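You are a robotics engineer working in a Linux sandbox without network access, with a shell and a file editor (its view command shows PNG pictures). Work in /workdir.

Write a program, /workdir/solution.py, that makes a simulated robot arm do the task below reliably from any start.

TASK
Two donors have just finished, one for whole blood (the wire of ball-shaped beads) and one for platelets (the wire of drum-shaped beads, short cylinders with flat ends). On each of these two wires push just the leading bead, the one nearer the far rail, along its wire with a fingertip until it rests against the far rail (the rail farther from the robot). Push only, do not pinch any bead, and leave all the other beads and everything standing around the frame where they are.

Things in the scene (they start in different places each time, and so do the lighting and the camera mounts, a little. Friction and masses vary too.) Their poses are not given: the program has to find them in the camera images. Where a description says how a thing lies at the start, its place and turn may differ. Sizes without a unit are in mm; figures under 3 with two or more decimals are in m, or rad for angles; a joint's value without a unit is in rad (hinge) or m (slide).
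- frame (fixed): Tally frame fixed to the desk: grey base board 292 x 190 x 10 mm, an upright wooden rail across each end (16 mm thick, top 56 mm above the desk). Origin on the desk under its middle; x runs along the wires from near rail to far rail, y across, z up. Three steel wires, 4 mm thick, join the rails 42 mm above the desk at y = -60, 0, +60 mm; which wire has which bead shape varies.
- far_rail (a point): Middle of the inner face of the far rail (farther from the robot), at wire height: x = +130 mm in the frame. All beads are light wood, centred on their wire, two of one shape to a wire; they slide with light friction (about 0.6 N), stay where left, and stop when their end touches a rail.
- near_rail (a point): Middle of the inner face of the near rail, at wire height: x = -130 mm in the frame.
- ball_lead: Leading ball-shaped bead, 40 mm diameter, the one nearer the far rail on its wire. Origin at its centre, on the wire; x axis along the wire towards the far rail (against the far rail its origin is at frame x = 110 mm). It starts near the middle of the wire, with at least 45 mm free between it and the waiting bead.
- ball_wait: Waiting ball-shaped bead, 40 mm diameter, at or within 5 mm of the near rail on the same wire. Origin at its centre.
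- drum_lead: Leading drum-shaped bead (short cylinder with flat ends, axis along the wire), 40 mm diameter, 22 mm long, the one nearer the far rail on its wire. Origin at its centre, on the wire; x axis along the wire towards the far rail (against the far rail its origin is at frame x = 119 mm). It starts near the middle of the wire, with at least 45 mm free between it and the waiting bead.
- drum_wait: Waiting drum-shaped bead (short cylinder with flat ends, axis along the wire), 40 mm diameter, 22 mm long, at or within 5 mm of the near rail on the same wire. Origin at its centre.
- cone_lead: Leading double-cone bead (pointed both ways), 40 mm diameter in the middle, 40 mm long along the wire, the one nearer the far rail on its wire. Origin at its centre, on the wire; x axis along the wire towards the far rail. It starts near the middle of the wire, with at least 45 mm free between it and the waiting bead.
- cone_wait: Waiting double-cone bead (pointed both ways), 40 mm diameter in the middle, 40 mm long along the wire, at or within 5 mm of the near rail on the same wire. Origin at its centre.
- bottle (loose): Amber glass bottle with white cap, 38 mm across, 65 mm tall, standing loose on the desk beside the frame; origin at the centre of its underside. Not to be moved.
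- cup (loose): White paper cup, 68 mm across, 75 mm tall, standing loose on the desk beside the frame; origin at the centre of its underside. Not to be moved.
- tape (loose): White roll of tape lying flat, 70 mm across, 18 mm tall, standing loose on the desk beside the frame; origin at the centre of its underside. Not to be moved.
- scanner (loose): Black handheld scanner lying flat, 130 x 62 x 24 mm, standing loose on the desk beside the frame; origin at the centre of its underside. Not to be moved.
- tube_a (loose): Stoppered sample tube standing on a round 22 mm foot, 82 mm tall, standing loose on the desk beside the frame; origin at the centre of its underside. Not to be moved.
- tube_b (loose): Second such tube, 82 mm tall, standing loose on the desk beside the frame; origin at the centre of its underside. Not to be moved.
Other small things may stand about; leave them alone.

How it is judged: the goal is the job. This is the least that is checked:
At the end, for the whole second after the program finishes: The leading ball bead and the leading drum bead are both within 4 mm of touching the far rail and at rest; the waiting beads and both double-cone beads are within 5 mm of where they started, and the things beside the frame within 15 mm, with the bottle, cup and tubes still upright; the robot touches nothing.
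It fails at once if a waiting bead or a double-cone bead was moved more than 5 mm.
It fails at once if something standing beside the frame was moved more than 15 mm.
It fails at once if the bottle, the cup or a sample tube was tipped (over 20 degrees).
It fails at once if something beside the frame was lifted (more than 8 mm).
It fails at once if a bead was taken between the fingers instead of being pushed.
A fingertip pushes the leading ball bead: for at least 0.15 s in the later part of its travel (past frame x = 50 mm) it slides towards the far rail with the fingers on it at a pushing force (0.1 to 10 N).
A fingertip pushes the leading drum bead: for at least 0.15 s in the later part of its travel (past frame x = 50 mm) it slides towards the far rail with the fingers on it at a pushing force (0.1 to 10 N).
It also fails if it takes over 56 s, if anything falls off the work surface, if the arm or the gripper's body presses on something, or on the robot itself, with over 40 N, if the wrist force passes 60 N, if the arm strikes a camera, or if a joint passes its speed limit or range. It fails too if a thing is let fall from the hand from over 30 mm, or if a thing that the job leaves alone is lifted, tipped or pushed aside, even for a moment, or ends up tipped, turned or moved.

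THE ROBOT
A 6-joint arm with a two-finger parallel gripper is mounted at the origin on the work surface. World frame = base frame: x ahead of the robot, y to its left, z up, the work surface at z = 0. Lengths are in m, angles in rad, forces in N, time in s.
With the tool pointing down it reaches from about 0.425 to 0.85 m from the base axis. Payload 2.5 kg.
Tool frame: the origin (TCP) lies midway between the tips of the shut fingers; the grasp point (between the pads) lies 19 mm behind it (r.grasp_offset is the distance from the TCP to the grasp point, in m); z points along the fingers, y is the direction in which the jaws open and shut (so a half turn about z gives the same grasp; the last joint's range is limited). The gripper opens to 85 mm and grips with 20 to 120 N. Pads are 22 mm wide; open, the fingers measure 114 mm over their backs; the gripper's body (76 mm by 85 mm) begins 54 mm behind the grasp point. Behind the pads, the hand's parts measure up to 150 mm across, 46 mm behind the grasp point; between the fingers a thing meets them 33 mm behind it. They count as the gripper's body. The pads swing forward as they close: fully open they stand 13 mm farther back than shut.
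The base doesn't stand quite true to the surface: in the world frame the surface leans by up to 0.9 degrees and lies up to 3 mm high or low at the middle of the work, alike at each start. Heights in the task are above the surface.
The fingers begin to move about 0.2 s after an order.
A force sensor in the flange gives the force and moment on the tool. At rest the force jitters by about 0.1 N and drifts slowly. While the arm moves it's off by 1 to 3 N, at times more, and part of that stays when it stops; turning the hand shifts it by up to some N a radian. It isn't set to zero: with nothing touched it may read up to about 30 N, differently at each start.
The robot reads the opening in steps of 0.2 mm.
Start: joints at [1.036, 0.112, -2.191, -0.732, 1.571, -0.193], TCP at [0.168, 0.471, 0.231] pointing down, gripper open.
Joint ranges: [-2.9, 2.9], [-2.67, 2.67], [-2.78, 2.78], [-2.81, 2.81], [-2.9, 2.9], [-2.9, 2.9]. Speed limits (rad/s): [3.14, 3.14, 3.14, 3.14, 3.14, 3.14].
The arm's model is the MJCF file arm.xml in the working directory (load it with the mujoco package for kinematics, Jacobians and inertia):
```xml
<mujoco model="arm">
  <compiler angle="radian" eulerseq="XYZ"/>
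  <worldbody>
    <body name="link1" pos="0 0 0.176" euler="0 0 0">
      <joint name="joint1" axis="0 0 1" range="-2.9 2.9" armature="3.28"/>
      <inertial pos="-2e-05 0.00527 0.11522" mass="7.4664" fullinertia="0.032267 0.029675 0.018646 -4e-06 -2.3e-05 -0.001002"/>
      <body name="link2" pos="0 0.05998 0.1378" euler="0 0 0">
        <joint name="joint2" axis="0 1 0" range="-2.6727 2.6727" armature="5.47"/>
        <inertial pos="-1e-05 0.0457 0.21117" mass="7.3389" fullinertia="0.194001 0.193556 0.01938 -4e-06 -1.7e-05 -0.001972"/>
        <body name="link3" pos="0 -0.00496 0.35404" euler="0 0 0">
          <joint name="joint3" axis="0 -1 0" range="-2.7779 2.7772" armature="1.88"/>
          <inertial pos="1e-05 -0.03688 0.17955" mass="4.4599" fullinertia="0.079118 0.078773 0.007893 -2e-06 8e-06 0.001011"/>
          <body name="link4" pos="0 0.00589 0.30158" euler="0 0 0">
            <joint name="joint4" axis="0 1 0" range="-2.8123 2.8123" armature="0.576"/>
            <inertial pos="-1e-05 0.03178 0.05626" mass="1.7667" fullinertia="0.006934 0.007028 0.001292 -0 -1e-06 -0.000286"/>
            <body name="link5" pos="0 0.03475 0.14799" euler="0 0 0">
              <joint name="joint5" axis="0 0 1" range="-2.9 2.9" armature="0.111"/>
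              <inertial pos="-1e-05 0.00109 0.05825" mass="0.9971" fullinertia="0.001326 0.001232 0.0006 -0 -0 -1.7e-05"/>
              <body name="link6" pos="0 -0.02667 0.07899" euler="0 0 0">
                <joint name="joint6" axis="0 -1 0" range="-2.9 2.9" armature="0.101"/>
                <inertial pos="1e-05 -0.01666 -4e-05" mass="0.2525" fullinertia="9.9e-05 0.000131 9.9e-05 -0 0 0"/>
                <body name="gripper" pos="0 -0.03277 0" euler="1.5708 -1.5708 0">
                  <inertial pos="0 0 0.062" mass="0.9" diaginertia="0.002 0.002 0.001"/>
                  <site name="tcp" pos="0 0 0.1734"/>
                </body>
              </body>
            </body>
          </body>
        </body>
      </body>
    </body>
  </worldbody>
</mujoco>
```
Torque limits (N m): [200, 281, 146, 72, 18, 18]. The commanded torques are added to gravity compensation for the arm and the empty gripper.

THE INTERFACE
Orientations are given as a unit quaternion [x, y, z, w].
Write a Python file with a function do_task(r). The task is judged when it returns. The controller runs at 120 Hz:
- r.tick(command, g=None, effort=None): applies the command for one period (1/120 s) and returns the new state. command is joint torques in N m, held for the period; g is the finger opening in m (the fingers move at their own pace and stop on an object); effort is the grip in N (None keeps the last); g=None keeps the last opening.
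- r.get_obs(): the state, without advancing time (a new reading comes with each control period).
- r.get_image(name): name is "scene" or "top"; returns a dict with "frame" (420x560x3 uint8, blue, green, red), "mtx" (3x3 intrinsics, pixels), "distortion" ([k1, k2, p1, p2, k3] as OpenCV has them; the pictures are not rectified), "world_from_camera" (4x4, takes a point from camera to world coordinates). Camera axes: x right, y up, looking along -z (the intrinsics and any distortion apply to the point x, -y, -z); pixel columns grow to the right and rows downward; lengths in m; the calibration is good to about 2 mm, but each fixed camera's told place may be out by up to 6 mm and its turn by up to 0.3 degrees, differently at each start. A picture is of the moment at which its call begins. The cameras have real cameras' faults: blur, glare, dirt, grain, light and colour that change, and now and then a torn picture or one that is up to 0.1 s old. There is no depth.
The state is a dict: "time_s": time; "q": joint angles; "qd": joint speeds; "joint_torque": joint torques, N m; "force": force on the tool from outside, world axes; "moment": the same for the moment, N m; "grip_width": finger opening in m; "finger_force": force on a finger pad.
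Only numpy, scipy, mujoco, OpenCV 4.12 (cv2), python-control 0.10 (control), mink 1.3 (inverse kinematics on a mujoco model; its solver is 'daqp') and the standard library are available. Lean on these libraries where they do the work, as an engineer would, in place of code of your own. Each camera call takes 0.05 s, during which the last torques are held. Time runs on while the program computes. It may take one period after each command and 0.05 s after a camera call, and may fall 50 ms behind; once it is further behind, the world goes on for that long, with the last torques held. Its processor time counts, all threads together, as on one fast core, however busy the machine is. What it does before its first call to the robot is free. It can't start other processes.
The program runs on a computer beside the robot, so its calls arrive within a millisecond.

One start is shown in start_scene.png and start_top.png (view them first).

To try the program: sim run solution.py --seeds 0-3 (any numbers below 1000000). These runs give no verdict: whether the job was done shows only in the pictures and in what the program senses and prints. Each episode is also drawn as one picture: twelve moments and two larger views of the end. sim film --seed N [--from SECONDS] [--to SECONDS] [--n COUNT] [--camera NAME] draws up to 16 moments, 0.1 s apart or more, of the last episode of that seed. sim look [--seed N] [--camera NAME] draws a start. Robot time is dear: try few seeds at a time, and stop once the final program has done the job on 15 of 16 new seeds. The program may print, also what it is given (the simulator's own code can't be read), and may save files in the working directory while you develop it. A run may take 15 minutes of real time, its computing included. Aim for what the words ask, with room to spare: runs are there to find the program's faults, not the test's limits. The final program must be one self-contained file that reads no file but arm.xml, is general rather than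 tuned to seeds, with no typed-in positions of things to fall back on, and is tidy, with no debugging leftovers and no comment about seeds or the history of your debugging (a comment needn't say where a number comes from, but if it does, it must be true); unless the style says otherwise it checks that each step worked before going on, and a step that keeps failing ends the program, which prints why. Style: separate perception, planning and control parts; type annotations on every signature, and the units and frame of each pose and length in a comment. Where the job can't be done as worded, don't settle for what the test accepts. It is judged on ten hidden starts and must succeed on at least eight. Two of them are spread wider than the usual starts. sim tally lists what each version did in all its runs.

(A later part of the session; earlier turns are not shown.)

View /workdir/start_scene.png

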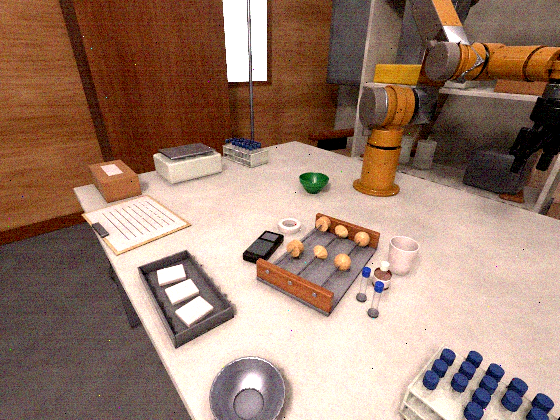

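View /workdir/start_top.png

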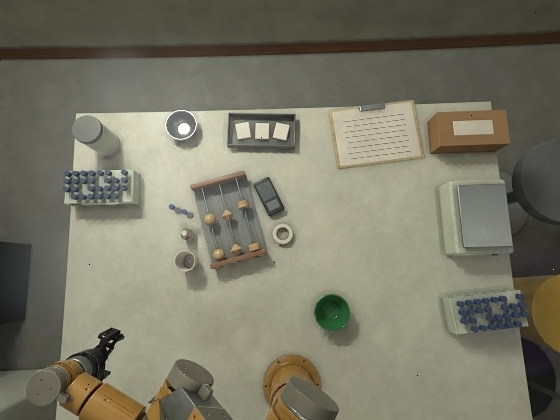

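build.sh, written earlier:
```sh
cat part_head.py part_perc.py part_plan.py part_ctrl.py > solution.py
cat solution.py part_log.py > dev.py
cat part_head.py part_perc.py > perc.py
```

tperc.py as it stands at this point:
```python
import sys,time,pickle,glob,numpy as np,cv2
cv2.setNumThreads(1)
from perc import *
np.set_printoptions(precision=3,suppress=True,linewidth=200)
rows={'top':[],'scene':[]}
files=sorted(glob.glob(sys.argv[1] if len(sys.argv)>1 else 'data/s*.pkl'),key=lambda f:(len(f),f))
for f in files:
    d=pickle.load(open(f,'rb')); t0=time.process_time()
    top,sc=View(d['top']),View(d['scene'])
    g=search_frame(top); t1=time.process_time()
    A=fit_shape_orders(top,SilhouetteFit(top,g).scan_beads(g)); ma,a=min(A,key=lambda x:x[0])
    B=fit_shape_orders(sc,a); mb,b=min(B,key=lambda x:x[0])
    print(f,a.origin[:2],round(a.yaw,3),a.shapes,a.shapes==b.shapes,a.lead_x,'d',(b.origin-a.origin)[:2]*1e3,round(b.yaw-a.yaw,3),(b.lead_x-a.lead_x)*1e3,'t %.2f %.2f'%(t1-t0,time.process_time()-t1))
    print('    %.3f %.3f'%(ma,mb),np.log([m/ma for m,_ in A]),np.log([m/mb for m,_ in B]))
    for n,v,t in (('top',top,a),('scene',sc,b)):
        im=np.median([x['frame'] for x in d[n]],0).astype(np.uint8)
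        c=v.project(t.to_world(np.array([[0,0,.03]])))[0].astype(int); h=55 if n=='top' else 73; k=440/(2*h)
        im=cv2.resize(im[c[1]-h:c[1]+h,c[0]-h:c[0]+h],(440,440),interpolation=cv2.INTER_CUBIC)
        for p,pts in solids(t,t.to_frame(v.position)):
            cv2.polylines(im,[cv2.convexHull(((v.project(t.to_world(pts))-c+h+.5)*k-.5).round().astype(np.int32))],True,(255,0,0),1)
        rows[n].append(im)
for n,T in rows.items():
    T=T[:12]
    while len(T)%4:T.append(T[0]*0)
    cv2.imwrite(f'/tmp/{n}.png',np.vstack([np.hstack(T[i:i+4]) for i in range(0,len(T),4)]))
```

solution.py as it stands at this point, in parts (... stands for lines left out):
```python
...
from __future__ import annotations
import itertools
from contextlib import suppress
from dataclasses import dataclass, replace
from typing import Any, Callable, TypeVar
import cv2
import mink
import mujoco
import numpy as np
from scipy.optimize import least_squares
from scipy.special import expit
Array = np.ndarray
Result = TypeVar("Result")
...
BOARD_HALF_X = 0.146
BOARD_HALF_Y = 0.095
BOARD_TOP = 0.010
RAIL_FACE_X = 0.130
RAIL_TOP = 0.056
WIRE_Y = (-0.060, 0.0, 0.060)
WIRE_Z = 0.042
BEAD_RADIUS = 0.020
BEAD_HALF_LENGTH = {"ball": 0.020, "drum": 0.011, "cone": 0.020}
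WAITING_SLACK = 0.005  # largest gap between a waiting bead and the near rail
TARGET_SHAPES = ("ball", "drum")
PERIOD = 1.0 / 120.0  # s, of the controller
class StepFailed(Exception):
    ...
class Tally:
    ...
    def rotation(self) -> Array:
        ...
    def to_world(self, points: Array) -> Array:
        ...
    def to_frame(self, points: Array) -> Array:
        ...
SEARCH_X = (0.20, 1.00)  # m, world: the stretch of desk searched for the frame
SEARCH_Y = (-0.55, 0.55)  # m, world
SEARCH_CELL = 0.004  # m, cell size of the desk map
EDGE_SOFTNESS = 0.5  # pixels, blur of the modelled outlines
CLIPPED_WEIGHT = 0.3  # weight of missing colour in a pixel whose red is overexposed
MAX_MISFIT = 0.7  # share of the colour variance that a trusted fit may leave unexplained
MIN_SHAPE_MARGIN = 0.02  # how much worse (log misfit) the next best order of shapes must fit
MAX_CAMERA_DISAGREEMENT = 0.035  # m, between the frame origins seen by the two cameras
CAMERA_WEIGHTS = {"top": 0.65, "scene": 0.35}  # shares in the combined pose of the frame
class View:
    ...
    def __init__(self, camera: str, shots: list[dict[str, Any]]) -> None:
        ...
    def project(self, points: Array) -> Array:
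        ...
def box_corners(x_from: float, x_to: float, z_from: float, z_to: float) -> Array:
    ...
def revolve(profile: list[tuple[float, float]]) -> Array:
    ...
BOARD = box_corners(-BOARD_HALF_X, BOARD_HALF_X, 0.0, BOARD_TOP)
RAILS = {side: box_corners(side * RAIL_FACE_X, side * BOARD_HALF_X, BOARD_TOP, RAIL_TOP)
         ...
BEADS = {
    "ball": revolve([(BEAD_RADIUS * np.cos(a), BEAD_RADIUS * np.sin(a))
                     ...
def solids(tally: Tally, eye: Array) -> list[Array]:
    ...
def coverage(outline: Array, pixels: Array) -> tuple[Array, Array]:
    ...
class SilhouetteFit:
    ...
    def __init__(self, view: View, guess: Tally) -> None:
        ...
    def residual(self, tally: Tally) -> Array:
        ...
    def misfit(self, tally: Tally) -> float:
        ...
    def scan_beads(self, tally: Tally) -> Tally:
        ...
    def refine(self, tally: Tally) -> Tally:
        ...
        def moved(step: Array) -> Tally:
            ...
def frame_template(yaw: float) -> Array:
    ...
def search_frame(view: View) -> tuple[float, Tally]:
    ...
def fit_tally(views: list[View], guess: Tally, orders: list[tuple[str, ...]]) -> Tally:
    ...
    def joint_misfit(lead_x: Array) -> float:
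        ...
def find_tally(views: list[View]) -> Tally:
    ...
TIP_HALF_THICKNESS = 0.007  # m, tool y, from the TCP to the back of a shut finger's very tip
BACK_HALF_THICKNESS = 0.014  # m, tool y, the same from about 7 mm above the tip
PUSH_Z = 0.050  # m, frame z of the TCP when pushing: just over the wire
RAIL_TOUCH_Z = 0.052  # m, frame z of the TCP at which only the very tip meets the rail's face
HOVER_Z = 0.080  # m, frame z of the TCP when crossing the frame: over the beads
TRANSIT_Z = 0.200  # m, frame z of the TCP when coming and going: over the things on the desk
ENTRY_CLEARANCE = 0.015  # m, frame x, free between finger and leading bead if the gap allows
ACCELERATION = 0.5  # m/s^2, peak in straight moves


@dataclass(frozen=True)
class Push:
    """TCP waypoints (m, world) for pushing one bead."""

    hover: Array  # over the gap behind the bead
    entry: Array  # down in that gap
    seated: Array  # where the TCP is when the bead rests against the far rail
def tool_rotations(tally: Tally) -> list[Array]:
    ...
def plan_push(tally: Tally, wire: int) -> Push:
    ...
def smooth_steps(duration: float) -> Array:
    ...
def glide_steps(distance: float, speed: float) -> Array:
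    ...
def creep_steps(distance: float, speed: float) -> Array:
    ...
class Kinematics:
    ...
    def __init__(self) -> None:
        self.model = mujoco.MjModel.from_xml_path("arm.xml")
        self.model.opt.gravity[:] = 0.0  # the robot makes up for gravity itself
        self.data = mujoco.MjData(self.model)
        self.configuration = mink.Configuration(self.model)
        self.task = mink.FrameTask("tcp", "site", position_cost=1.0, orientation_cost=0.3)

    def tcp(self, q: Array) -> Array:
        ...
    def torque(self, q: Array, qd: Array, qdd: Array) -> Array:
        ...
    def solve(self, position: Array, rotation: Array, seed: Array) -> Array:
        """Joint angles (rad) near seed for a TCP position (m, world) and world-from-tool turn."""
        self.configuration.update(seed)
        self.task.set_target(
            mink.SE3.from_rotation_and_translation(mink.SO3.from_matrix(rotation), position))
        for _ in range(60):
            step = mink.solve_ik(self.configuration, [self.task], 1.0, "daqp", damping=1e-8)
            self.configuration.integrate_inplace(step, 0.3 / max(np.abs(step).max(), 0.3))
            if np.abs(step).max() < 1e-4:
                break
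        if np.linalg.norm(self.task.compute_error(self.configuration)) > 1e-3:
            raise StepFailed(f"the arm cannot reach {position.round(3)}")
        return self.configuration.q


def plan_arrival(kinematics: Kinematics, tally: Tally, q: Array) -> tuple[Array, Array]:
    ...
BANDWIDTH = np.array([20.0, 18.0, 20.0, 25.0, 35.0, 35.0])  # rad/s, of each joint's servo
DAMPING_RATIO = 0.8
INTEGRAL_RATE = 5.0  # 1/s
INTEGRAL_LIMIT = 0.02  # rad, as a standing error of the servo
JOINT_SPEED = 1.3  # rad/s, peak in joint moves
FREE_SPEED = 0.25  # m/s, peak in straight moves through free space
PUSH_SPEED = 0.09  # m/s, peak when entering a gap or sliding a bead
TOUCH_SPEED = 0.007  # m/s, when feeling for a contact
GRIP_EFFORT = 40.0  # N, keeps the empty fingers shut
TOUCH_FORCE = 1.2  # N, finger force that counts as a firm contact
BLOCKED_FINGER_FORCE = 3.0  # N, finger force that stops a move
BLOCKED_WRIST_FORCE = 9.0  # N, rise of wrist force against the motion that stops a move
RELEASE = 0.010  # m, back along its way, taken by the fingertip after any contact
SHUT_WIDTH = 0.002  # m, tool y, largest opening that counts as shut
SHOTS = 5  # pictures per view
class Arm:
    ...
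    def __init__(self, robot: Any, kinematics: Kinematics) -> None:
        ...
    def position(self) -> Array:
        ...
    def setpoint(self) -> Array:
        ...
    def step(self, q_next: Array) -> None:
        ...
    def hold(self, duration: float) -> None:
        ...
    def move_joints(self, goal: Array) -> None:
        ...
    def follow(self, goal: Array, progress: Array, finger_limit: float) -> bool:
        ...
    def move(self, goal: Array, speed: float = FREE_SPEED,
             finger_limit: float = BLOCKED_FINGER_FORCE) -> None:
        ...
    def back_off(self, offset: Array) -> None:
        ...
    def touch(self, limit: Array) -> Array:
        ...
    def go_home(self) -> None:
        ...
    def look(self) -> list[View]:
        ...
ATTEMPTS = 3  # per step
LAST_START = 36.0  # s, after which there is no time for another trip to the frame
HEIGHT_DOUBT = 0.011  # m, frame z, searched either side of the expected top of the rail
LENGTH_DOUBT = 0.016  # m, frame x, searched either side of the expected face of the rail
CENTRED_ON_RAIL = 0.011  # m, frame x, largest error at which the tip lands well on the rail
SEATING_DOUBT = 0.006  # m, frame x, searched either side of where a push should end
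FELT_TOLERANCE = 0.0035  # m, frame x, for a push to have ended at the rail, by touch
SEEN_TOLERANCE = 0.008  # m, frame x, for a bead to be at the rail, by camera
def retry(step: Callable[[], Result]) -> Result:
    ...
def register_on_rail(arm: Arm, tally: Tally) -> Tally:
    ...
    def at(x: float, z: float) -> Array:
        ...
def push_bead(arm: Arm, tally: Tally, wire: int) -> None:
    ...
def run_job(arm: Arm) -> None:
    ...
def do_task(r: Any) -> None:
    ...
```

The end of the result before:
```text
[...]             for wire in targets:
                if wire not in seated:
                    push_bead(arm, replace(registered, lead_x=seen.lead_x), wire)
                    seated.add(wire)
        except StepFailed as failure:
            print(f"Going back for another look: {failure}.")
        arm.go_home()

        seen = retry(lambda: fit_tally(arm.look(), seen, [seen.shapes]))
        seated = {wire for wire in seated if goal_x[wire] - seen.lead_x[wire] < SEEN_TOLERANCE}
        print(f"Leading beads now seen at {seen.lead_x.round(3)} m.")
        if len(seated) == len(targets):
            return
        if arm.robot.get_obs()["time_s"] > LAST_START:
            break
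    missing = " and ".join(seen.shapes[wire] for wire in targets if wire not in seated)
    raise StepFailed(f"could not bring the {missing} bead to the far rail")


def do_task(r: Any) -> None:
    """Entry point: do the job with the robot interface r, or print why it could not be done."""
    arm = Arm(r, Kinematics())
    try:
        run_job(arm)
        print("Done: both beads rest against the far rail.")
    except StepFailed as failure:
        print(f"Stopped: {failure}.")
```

```bash
cd /workdir; sed -i 's/seed: Array/near: Array/; s/near seed for a TCP/close to near for a TCP/; s/update(seed)/update(near)/; s/Joint angles (rad) close to near for a TCP position (m, world) and world-from-tool turn./Joint angles (rad) close to near for a TCP pose: position (m, world), world-from-tool./' part_plan.py; sh build.sh; awk 'length>100' solution.py; grep -ci seed solution.py; python - <<'E'
import numpy as np, itertools
from solution import *
k=Kinematics(); home=np.array([1.0365,.1163,-2.1984,-.7269,1.5708,-.1925])
for x,y,yaw in itertools.product((.48,.52,.55,.66),(-.28,-.1,0,.1,.28),(-.8,-.4,0,.4,.8)):
    t=Tally(np.array([x,y,0]),yaw,('ball','cone','drum'),np.array([-.025,0,-.05]))
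    q,R=plan_arrival(k,t,home); Q=[q]
    for w in (0,2):
        p=plan_push(t,w)
        for a in (p.hover,p.entry,p.seated): q=k.solve(a,R,q); Q.append(q)
    m=(k.model.jnt_range[:,1]-np.abs(Q)).min(0)
    if m.min()<.3: print(x,y,yaw,m.round(2),Q[0].round(2))
E
```

```text
0
0.48 -0.28 0 [2.03 1.8  0.29 1.2  1.33 1.85] [-0.57  0.58 -1.62 -0.63  1.57  1.  ]
0.48 -0.1 -0.8 [2.33 1.88 0.11 0.99 1.33 1.56] [-0.49  0.42 -1.89 -0.74  1.57 -1.26]
0.48 -0.1 -0.4 [2.35 1.89 0.16 1.05 1.33 1.18] [-0.4   0.46 -1.83 -0.72  1.57 -1.57]
0.48 -0.1 0 [2.31 1.89 0.1  0.97 1.33 1.57] [-0.32  0.46 -1.83 -0.72  1.57  1.25]
0.48 -0.1 0.4 [2.31 1.89 0.06 0.91 1.33 1.92] [-0.24  0.42 -1.89 -0.74  1.57  0.93]
0.48 -0.1 0.8 [2.33 1.89 0.1  0.96 1.33 2.3 ] [-0.18  0.35 -2.   -0.79  1.57  0.59]
0.48 0 -0.8 [2.51 1.89 0.08 0.93 1.33 1.74] [-0.33  0.37 -1.98 -0.78  1.57 -1.1 ]
0.48 0 -0.4 [2.56 1.89 0.1  0.96 1.33 1.39] [-0.24  0.42 -1.89 -0.74  1.57 -1.41]
0.48 0 0 [2.53 1.91 0.11 0.98 1.33 1.39] [-0.16  0.44 -1.86 -0.73  1.57  1.41]
0.48 0 0.4 [2.5  1.89 0.04 0.87 1.33 1.74] [-0.08  0.42 -1.89 -0.74  1.57  1.1 ]
0.48 0 0.8 [2.52 1.88 0.04 0.86 1.33 2.1 ] [-0.    0.37 -1.98 -0.78  1.57  0.77]
0.48 0.1 -0.8 [2.68 1.89 0.12 1.   1.33 1.93] [-0.16  0.35 -2.   -0.79  1.57 -0.93]
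0.48 0.1 -0.4 [2.69 1.88 0.11 0.99 1.33 1.57] [-0.08  0.42 -1.89 -0.74  1.57 -1.25]
0.48 0.1 0 [2.74 1.88 0.16 1.05 1.33 1.19] [ 0.01  0.46 -1.83 -0.72  1.57 -1.56]
0.48 0.1 0.4 [2.73 1.9  0.1  0.97 1.33 1.56] [ 0.09  0.46 -1.83 -0.72  1.57  1.26]
0.48 0.1 0.8 [2.68 1.89 0.06 0.91 1.33 1.91] [ 0.17  0.42 -1.89 -0.74  1.57  0.94]
0.52 -0.1 -0.8 [2.37 1.83 0.25 1.15 1.33 1.6 ] [-0.46  0.51 -1.75 -0.68  1.57 -1.23]
0.52 -0.1 -0.4 [2.4  1.84 0.29 1.2  1.33 1.23] [-0.38  0.55 -1.68 -0.65  1.57 -1.55]
0.52 -0.1 0 [2.36 1.85 0.24 1.15 1.33 1.55] [-0.3   0.55 -1.68 -0.65  1.57  1.27]
0.52 -0.1 0.4 [2.35 1.84 0.2  1.1  1.33 1.91] [-0.23  0.51 -1.74 -0.68  1.57  0.94]
0.52 -0.1 0.8 [2.37 1.85 0.23 1.13 1.33 2.29] [-0.17  0.44 -1.86 -0.73  1.57  0.6 ]
0.52 0 -0.8 [2.53 1.84 0.21 1.12 1.33 1.76] [-0.31  0.46 -1.83 -0.72  1.57 -1.08]
0.52 0 -0.4 [2.58 1.84 0.23 1.14 1.33 1.41] [-0.23  0.51 -1.74 -0.68  1.57 -1.4 ]
0.52 0 0 [2.56 1.86 0.25 1.15 1.33 1.39] [-0.15  0.53 -1.71 -0.67  1.57  1.42]
0.52 0 0.4 [2.54 1.85 0.18 1.07 1.33 1.74] [-0.07  0.51 -1.74 -0.68  1.57  1.1 ]
0.52 0 0.8 [2.55 1.85 0.17 1.07 1.33 2.1 ] [-0.    0.46 -1.83 -0.72  1.57  0.77]
0.52 0.1 -0.8 [2.7  1.84 0.26 1.16 1.33 1.95] [-0.15  0.44 -1.86 -0.73  1.57 -0.92]
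0.52 0.1 -0.4 [2.71 1.83 0.25 1.16 1.33 1.58] [-0.07  0.51 -1.74 -0.68  1.57 -1.24]
0.52 0.1 0 [2.76 1.84 0.3  1.21 1.33 1.21] [ 0.01  0.55 -1.68 -0.65  1.57 -1.56]
0.52 0.1 0.4 [2.74 1.85 0.24 1.14 1.33 1.57] [ 0.09  0.55 -1.68 -0.65  1.57  1.26]
0.52 0.1 0.8 [2.7  1.84 0.2  1.1  1.33 1.93] [ 0.16  0.51 -1.75 -0.68  1.57  0.93]
0.55 -0.1 0.4 [2.38 1.8  0.3  1.21 1.33 1.9 ] [-0.22  0.58 -1.62 -0.63  1.57  0.95]
0.55 0 0.4 [2.56 1.81 0.28 1.19 1.33 1.74] [-0.07  0.58 -1.62 -0.63  1.57  1.1 ]
0.55 0 0.8 [2.56 1.81 0.28 1.19 1.33 2.11] [-0.    0.52 -1.72 -0.67  1.57  0.77]
0.55 0.1 0.8 [2.71 1.8  0.3  1.21 1.33 1.94] [ 0.15  0.57 -1.63 -0.63  1.57  0.92]
0.66 -0.28 0 [2.24 0.18 0.87 1.75 1.33 1.74] [-0.45  1.69  0.69  0.57  1.57  1.12]
0.66 -0.1 0 [2.48 0.12 0.73 1.66 1.33 1.51] [-0.25  1.82  1.    0.75  1.57  1.32]
```

```bash
cd /workdir; python - <<'E'
s=open('part_plan.py').read()
s=s.replace('''        self.data = mujoco.MjData(self.model)
''','''        self.model.opt.disableflags |= mujoco.mjtDisableBit.mjDSBL_CONSTRAINT
        self.model.jnt_range[:] += [JOINT_MARGIN, -JOINT_MARGIN]
        self.model.joint("joint3").range[1] = STRAIGHTEST_ELBOW
        self.limits = [mink.ConfigurationLimit(self.model)]
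        self.data = mujoco.MjData(self.model)
''').replace('''"daqp", damping=1e-8)''','''"daqp", damping=1e-4,
                                 limits=self.limits)''')
s=s.replace("ACCELERATION = 0.5  # m/s^2, peak in straight moves\n","ACCELERATION = 0.5  # m/s^2, peak in straight moves\nJOINT_MARGIN = 0.03  # rad, kept from the ends of each joint's range\nSTRAIGHTEST_ELBOW = -0.2  # rad, upper bound of joint 3, so that the elbow stays up\n")
open('part_plan.py','w').write(s)
E
sh build.sh; python - <<'E'
import numpy as np, itertools,time
from solution import *
k=Kinematics(); home=np.array([1.0365,.1163,-2.1984,-.7269,1.5708,-.1925]);A=[];zmin=9
for x,y,yaw in itertools.product((.48,.52,.55,.6,.63,.66,.69),(-.28,-.1,0,.1,.28),(-.8,-.4,0,.4,.8)):
    t=Tally(np.array([x,y,0]),yaw,('ball','cone','drum'),np.array([-.025,0,-.05]))
    try:
        q,R=plan_arrival(k,t,home); A.append(q); zmin=min(zmin,min(k.tcp(home+s*(q-home))[2] for s in np.linspace(0,1,20)))
        for w in (0,2):
            p=plan_push(t,w)
            for a in (p.hover,p.entry,p.seated): q=k.solve(a,R,q); A.append(q)
    except StepFailed as e: print(x,y,yaw,e)
print(np.min(A,0).round(2),np.max(A,0).round(2),zmin)
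t=Tally(np.array([.55,0,0]),0,(),0);q,R=plan_arrival(k,t,home);p=k.tcp(q);t0=time.process_time();e=0
for i in range(200): p=p-[.001,0,.0005]; q=k.solve(p,R,q); e=max(e,np.linalg.norm(k.tcp(q)-p))
print((time.process_time()-t0)/200,e)
E
sim run solution.py --seeds 100-103
```

```text
0.69 -0.28 -0.4 the far rail is out of reach
0.69 0.28 0.4 the far rail is out of reach
[-0.87  0.35 -2.74 -1.95  1.57 -2.03] [ 0.54  1.33 -0.36 -0.01  1.57  1.65] 0.19999995180004285
0.00013242630000000034 4.5519393529417775e-08
seed 100: ran (30.38 s, 2.3 s of it while the program computed)
  peaks (forces smoothed over 0.04 s; joint_speed as a share of its limit): {'wrist_N': 4.46, 'joint_speed': 0.41}
  printed:
    Frame at [0.579 0.057] m, turned -0.37 rad; cone, ball, drum leading at [-0.004  0.006  0.035] m.
    Touching the far rail corrects the frame by -2.0 mm in height and +1.0 mm along the wires.
    The ball bead stopped with a felt gap of -0.4 mm.
    The drum bead stopped with a felt gap of -0.2 mm.
    Leading beads now seen at [-0.004  0.108  0.121] m.
    Done: both beads rest against the far rail.
seed 101: ran (31.62 s, 1.99 s of it while the program computed)
  peaks (forces smoothed over 0.04 s; joint_speed as a share of its limit): {'wrist_N': 4.32, 'joint_speed': 0.41}
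  printed:
    Frame at [ 0.589 -0.035] m, turned 0.08 rad; ball, drum, cone leading at [-0.002  0.008 -0.008] m.
    Touching the far rail corrects the frame by -2.0 mm in height and -1.4 mm along the wires.
    The ball bead stopped with a felt gap of 0.4 mm.
    The drum bead stopped with a felt gap of -0.2 mm.
    Leading beads now seen at [ 0.11   0.122 -0.008] m.
    Done: both beads rest against the far rail.
seed 102: ran (30.67 s, 2.05 s of it while the program computed)
  peaks (forces smoothed over 0.04 s; joint_speed as a share of its limit): {'wrist_N': 4.53, 'joint_speed': 0.41}
  printed:
    Frame at [0.558 0.137] m, turned -0.16 rad; drum, ball, cone leading at [-0.012  0.012  0.02 ] m.
    Touching the far rail corrects the frame by -2.5 mm in height and -4.3 mm along the wires.
    The ball bead stopped with a felt gap of 0.1 mm.
    The drum bead stopped with a felt gap of 0.2 mm.
    Leading beads now seen at [0.122 0.111 0.02 ] m.
    Done: both beads rest against the far rail.
seed 103: ran (31.56 s, 2.17 s of it while the program computed)
  peaks (forces smoothed over 0.04 s; joint_speed as a share of its limit): {'wrist_N': 4.72, 'joint_speed': 0.41}
  printed:
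    Frame at [0.586 0.033] m, turned 0.29 rad; cone, drum, ball leading at [-0.009 -0.017  0.031] m.
    Touching the far rail corrects the frame by -2.4 mm in height and -1.5 mm along the wires.
    The ball bead stopped with a felt gap of -0.2 mm.
    The drum bead stopped with a felt gap of -0.2 mm.
    Leading beads now seen at [-0.009  0.119  0.108] m.
    Done: both beads rest against the far rail.
seed 100 drawn, picture: /workdir/pics/film_21_100.png
seed 101 drawn, picture: /workdir/pics/film_21_101.png
seed 102 drawn, picture: /workdir/pics/film_21_102.png
seed 103 drawn, picture: /workdir/pics/film_21_103.png
4 run
```

```bash
cd /workdir; sim run solution.py --seeds 104-109 | grep -v drawn
```

View /workdir/pics/film_21_103.png

```text
seed 104: ran (31.82 s, 2.25 s of it while the program computed)
  peaks (forces smoothed over 0.04 s; joint_speed as a share of its limit): {'wrist_N': 4.04, 'joint_speed': 0.41}
  printed:
    Frame at [0.553 0.129] m, turned -0.30 rad; drum, ball, cone leading at [ 0.011 -0.007 -0.018] m.
    Touching the far rail corrects the frame by -2.3 mm in height and +5.1 mm along the wires.
    The ball bead stopped with a felt gap of 0.1 mm.
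    The drum bead stopped with a felt gap of -0.2 mm.
    Leading beads now seen at [ 0.122  0.109 -0.018] m.
    Done: both beads rest against the far rail.
seed 105: ran (30.86 s, 2.26 s of it while the program computed)
  peaks (forces smoothed over 0.04 s; joint_speed as a share of its limit): {'wrist_N': 4.55, 'joint_speed': 0.41}
  printed:
    Frame at [0.57  0.103] m, turned 0.00 rad; ball, cone, drum leading at [0.007 0.001 0.02 ] m.
    Touching the far rail corrects the frame by -2.5 mm in height and -3.4 mm along the wires.
    The ball bead stopped with a felt gap of 0.1 mm.
    The drum bead stopped with a felt gap of -0.0 mm.
    Leading beads now seen at [0.111 0.001 0.123] m.
    Done: both beads rest against the far rail.
seed 106: ran (32.47 s, 1.88 s of it while the program computed)
  peaks (forces smoothed over 0.04 s; joint_speed as a share of its limit): {'wrist_N': 4.17, 'joint_speed': 0.41}
  printed:
    Frame at [ 0.587 -0.113] m, turned -0.03 rad; drum, ball, cone leading at [-0.018  0.001 -0.016] m.
    Touching the far rail corrects the frame by -1.6 mm in height and +2.3 mm along the wires.
    The ball bead stopped with a felt gap of 0.0 mm.
    The drum bead stopped with a felt gap of -0.2 mm.
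    Leading beads now seen at [ 0.122  0.109 -0.016] m.
    Done: both beads rest against the far rail.
seed 107: ran (32.01 s, 2.06 s of it while the program computed)
  peaks (forces smoothed over 0.04 s; joint_speed as a share of its limit): {'wrist_N': 4.16, 'joint_speed': 0.41}
  printed:
    Frame at [ 0.551 -0.095] m, turned 0.19 rad; cone, drum, ball leading at [-0.008 -0.003 -0.004] m.
    Touching the far rail corrects the frame by -1.6 mm in height and +1.8 mm along the wires.
    The ball bead stopped with a felt gap of -0.2 mm.
    The drum bead stopped with a felt gap of -0.2 mm.
    Leading beads now seen at [-0.008  0.12   0.109] m.
    Done: both beads rest against the far rail.
seed 108: ran (30.85 s, 2.03 s of it while the program computed)
  peaks (forces smoothed over 0.04 s; joint_speed as a share of its limit): {'wrist_N': 4.11, 'joint_speed': 0.41}
  printed:
    Frame at [0.552 0.105] m, turned -0.12 rad; cone, drum, ball leading at [0.    0.012 0.018] m.
    Touching the far rail corrects the frame by -2.3 mm in height and +1.2 mm along the wires.
    The ball bead stopped with a felt gap of -0.1 mm.
    The drum bead stopped with a felt gap of -0.2 mm.
    Leading beads now seen at [0.    0.122 0.11 ] m.
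    Done: both beads rest against the far rail.
seed 109: ran (31.46 s, 1.79 s of it while the program computed)
  peaks (forces smoothed over 0.04 s; joint_speed as a share of its limit): {'wrist_N': 4.18, 'joint_speed': 0.41}
  printed:
    Frame at [0.571 0.019] m, turned -0.14 rad; cone, drum, ball leading at [ 0.021  0.01  -0.014] m.
    Touching the far rail corrects the frame by -2.0 mm in height and -0.5 mm along the wires.
    The ball bead stopped with a felt gap of -0.1 mm.
    The drum bead stopped with a felt gap of -0.2 mm.
    Leading beads now seen at [0.021 0.121 0.109] m.
    Done: both beads rest against the far rail.
6 run
```

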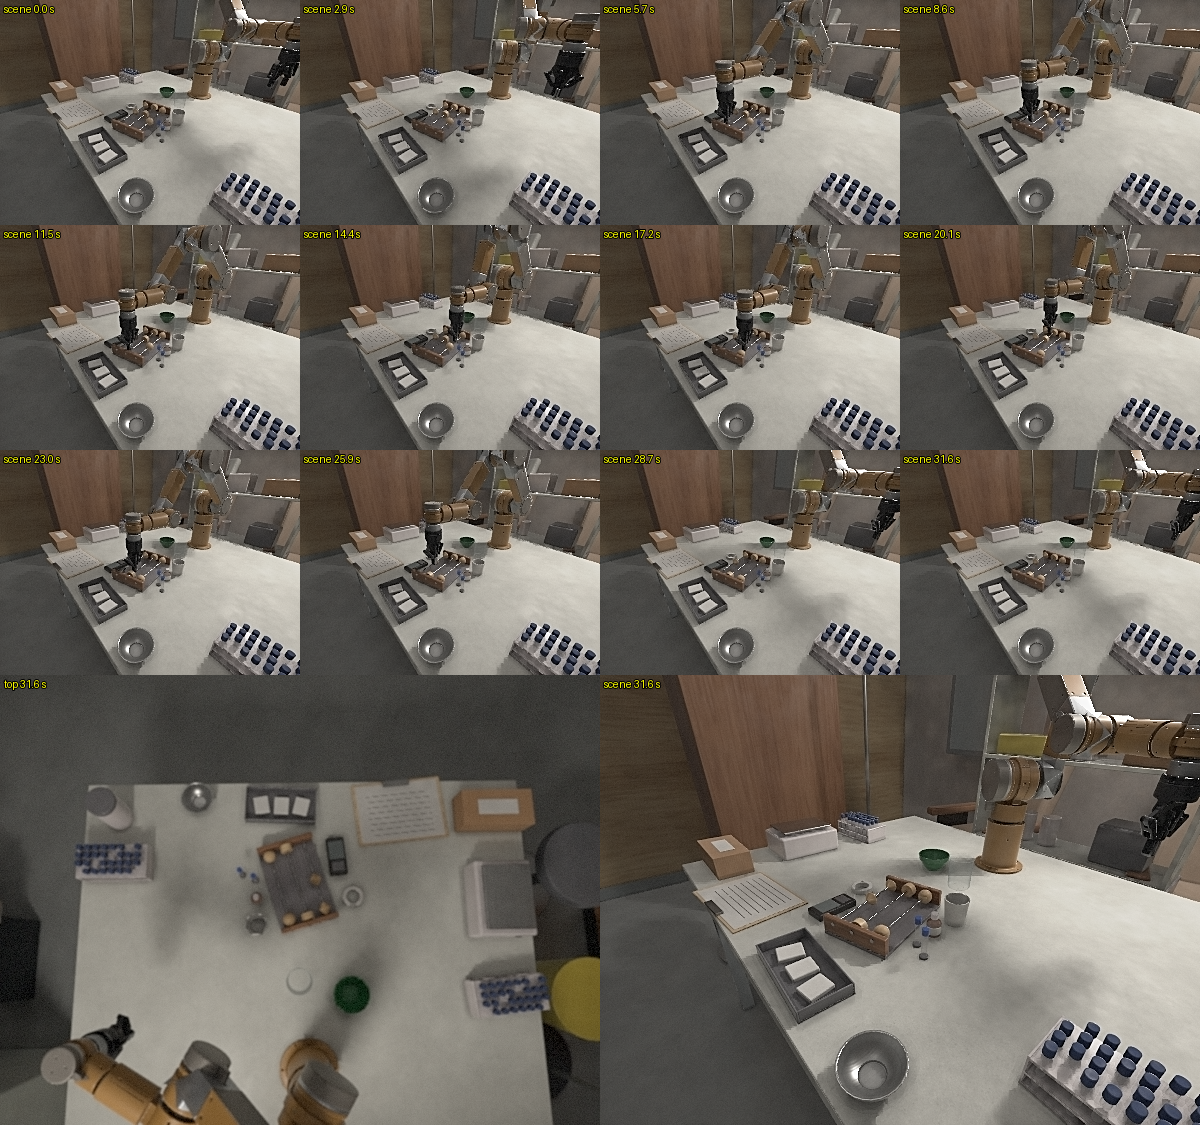

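```bash
cd /workdir; sim run solution.py --seeds 110-115 | grep -v drawn; sim tally solution.py; python - <<'E'
import cv2,glob,numpy as np
A=[];B=[]
for s in range(100,116):
    im=cv2.imread(glob.glob(f'pics/film_*_{s}.png')[0])
    a=cv2.resize(im[815:975,205:405],None,fx=2.2,fy=2.2,interpolation=cv2.INTER_CUBIC); b=cv2.resize(im[845:995,790:1010],None,fx=2,fy=2,interpolation=cv2.INTER_CUBIC)
    for x in (a,b): cv2.putText(x,str(s),(5,20),0,.7,(0,0,255),2)
    A.append(a);B.append(b)
for n,T in (('top',A),('scene',B)): cv2.imwrite(f'/tmp/{n}.png',np.vstack([np.hstack(T[i:i+4]) for i in range(0,16,4)]))
E
```

View /tmp/scene.png

View /tmp/top.png

```text
seed 110: ran (31.9 s, 2.04 s of it while the program computed)
  peaks (forces smoothed over 0.04 s; joint_speed as a share of its limit): {'wrist_N': 4.52, 'joint_speed': 0.41}
  printed:
    Frame at [0.553 0.057] m, turned 0.00 rad; drum, ball, cone leading at [0.025 0.019 0.024] m.
    Touching the far rail corrects the frame by -2.2 mm in height and +3.6 mm along the wires.
    The ball bead stopped with a felt gap of 0.1 mm.
    The drum bead stopped with a felt gap of -0.1 mm.
    Leading beads now seen at [0.121 0.11  0.024] m.
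    Done: both beads rest against the far rail.
seed 111: ran (31.47 s, 1.98 s of it while the program computed)
  peaks (forces smoothed over 0.04 s; joint_speed as a share of its limit): {'wrist_N': 4.08, 'joint_speed': 0.41}
  printed:
    Frame at [ 0.551 -0.013] m, turned 0.13 rad; ball, drum, cone leading at [0.012 0.027 0.004] m.
    Touching the far rail corrects the frame by -2.0 mm in height and +3.4 mm along the wires.
    The ball bead stopped with a felt gap of 0.2 mm.
    The drum bead stopped with a felt gap of -0.2 mm.
    Leading beads now seen at [0.109 0.121 0.004] m.
    Done: both beads rest against the far rail.
seed 112: ran (30.52 s, 2.08 s of it while the program computed)
  peaks (forces smoothed over 0.04 s; joint_speed as a share of its limit): {'wrist_N': 3.99, 'joint_speed': 0.41}
  printed:
    Frame at [ 0.56  -0.006] m, turned -0.39 rad; drum, ball, cone leading at [-0.002  0.034 -0.009] m.
    Touching the far rail corrects the frame by -1.7 mm in height and -1.0 mm along the wires.
    The ball bead stopped with a felt gap of -0.0 mm.
    The drum bead stopped with a felt gap of -0.2 mm.
    Leading beads now seen at [ 0.121  0.111 -0.009] m.
    Done: both beads rest against the far rail.
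seed 113: ran (30.54 s, 1.9 s of it while the program computed)
  peaks (forces smoothed over 0.04 s; joint_speed as a share of its limit): {'wrist_N': 3.98, 'joint_speed': 0.41}
  printed:
    Frame at [ 0.513 -0.205] m, turned 0.09 rad; ball, cone, drum leading at [0.023 0.021 0.028] m.
    Touching the far rail corrects the frame by -1.0 mm in height and -0.0 mm along the wires.
    The ball bead stopped with a felt gap of 0.3 mm.
    The drum bead stopped with a felt gap of -0.2 mm.
    Leading beads now seen at [0.109 0.021 0.121] m.
    Done: both beads rest against the far rail.
seed 114: ran (31.65 s, 2.1 s of it while the program computed)
  peaks (forces smoothed over 0.04 s; joint_speed as a share of its limit): {'wrist_N': 3.96, 'joint_speed': 0.41}
  printed:
    Frame at [0.565 0.016] m, turned 0.16 rad; cone, ball, drum leading at [-0.008  0.032  0.026] m.
    Touching the far rail corrects the frame by -2.2 mm in height and +5.6 mm along the wires.
    The ball bead stopped with a felt gap of 0.0 mm.
    The drum bead stopped with a felt gap of -0.3 mm.
    Leading beads now seen at [-0.008  0.111  0.122] m.
    Done: both beads rest against the far rail.
seed 115: ran (31.77 s, 2.05 s of it while the program computed)
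  peaks (forces smoothed over 0.04 s; joint_speed as a share of its limit): {'wrist_N': 4.58, 'joint_speed': 0.41}
  printed:
    Frame at [0.552 0.022] m, turned 0.26 rad; ball, drum, cone leading at [ 0.026 -0.009 -0.008] m.
    Touching the far rail corrects the frame by -2.2 mm in height and +1.8 mm along the wires.
    The ball bead stopped with a felt gap of 0.1 mm.
    The drum bead stopped with a felt gap of -0.2 mm.
    Leading beads now seen at [ 0.111  0.123 -0.005] m.
    Done: both beads rest against the far rail.
6 run
version 1, capture.py: 12 runs, on seeds 0-11; peak wrist force 1 N, highest fall 0 mm, largest shift of a thing to be left alone 0 mm
version 2, dev.py: 1 runs, on seeds 1; peak wrist force 6 N, highest fall 0 mm, largest shift of a thing to be left alone 0 mm
version 3, dev2.py: 1 runs, on seeds 3; peak wrist force 2 N, highest fall 0 mm, largest shift of a thing to be left alone 0 mm
version 4, dev2.py: 1 runs, on seeds 11; peak wrist force 5 N, highest fall 0 mm, largest shift of a thing to be left alone 0 mm
version 5, dev.py: 2 runs, on seeds 4-5; peak wrist force 4 N, highest fall 0 mm, largest shift of a thing to be left alone 0 mm
version 6, solution.py as it stands: 16 runs, on seeds 100-115; peak wrist force 5 N, highest fall 0 mm, largest shift of a thing to be left alone 0 mm
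```

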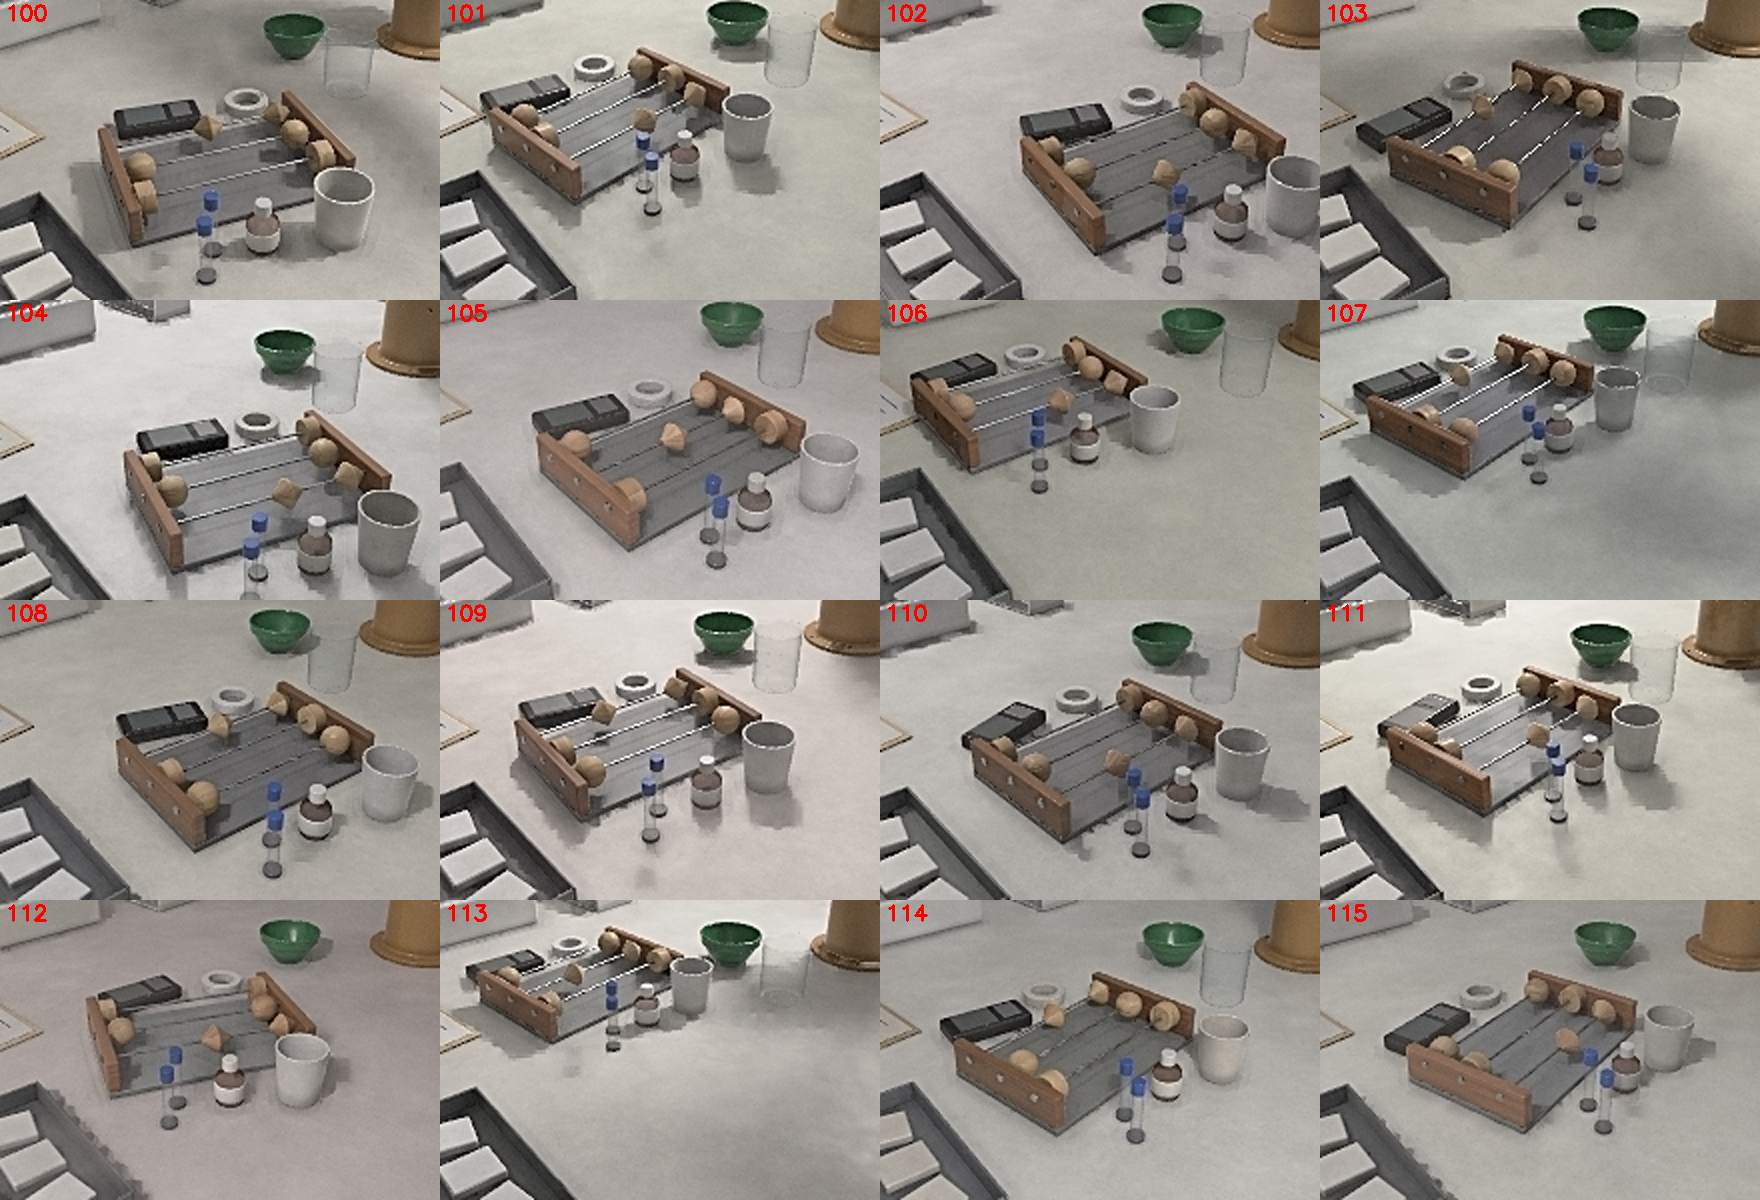

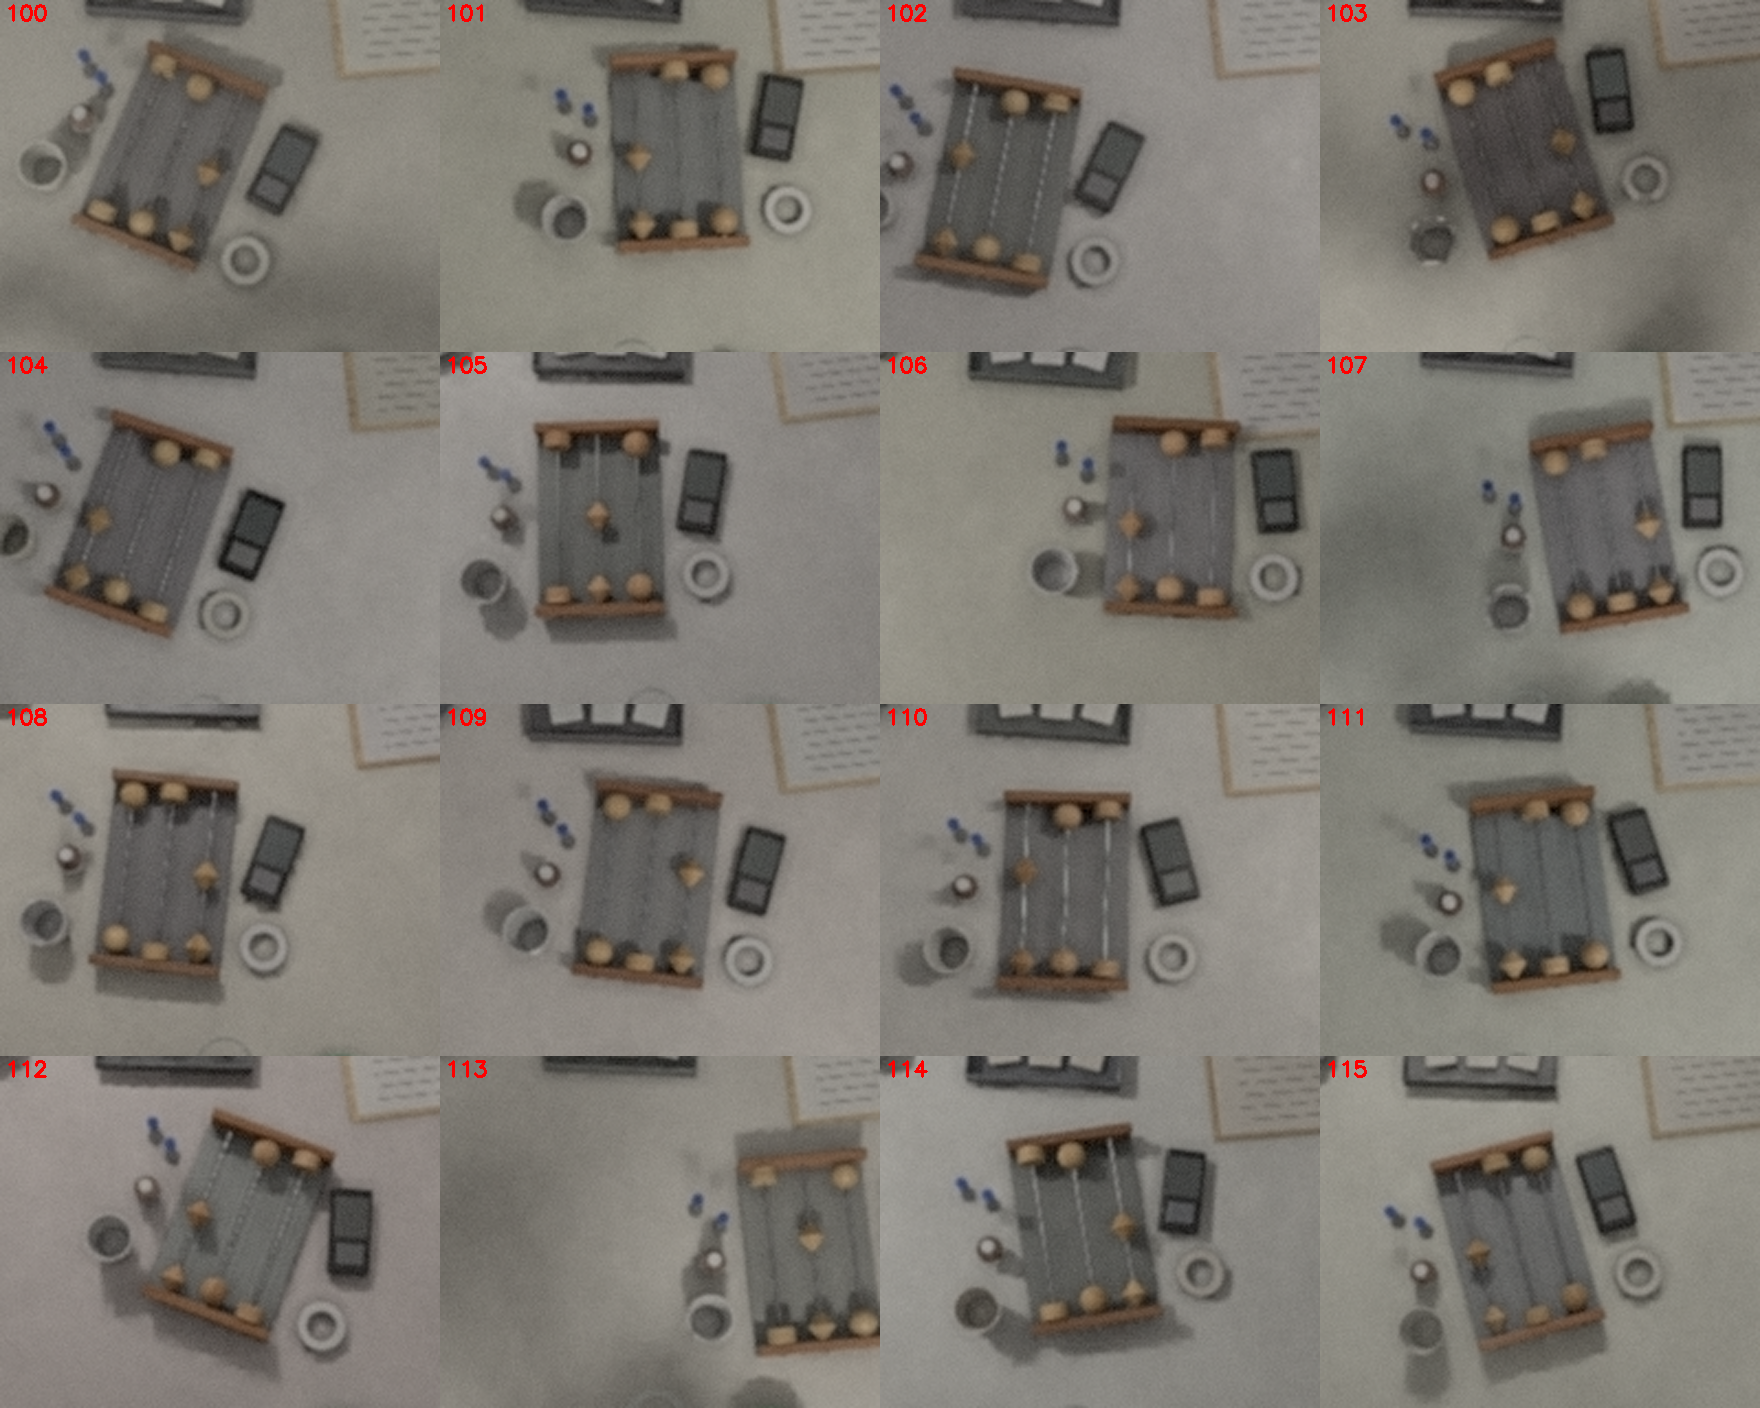

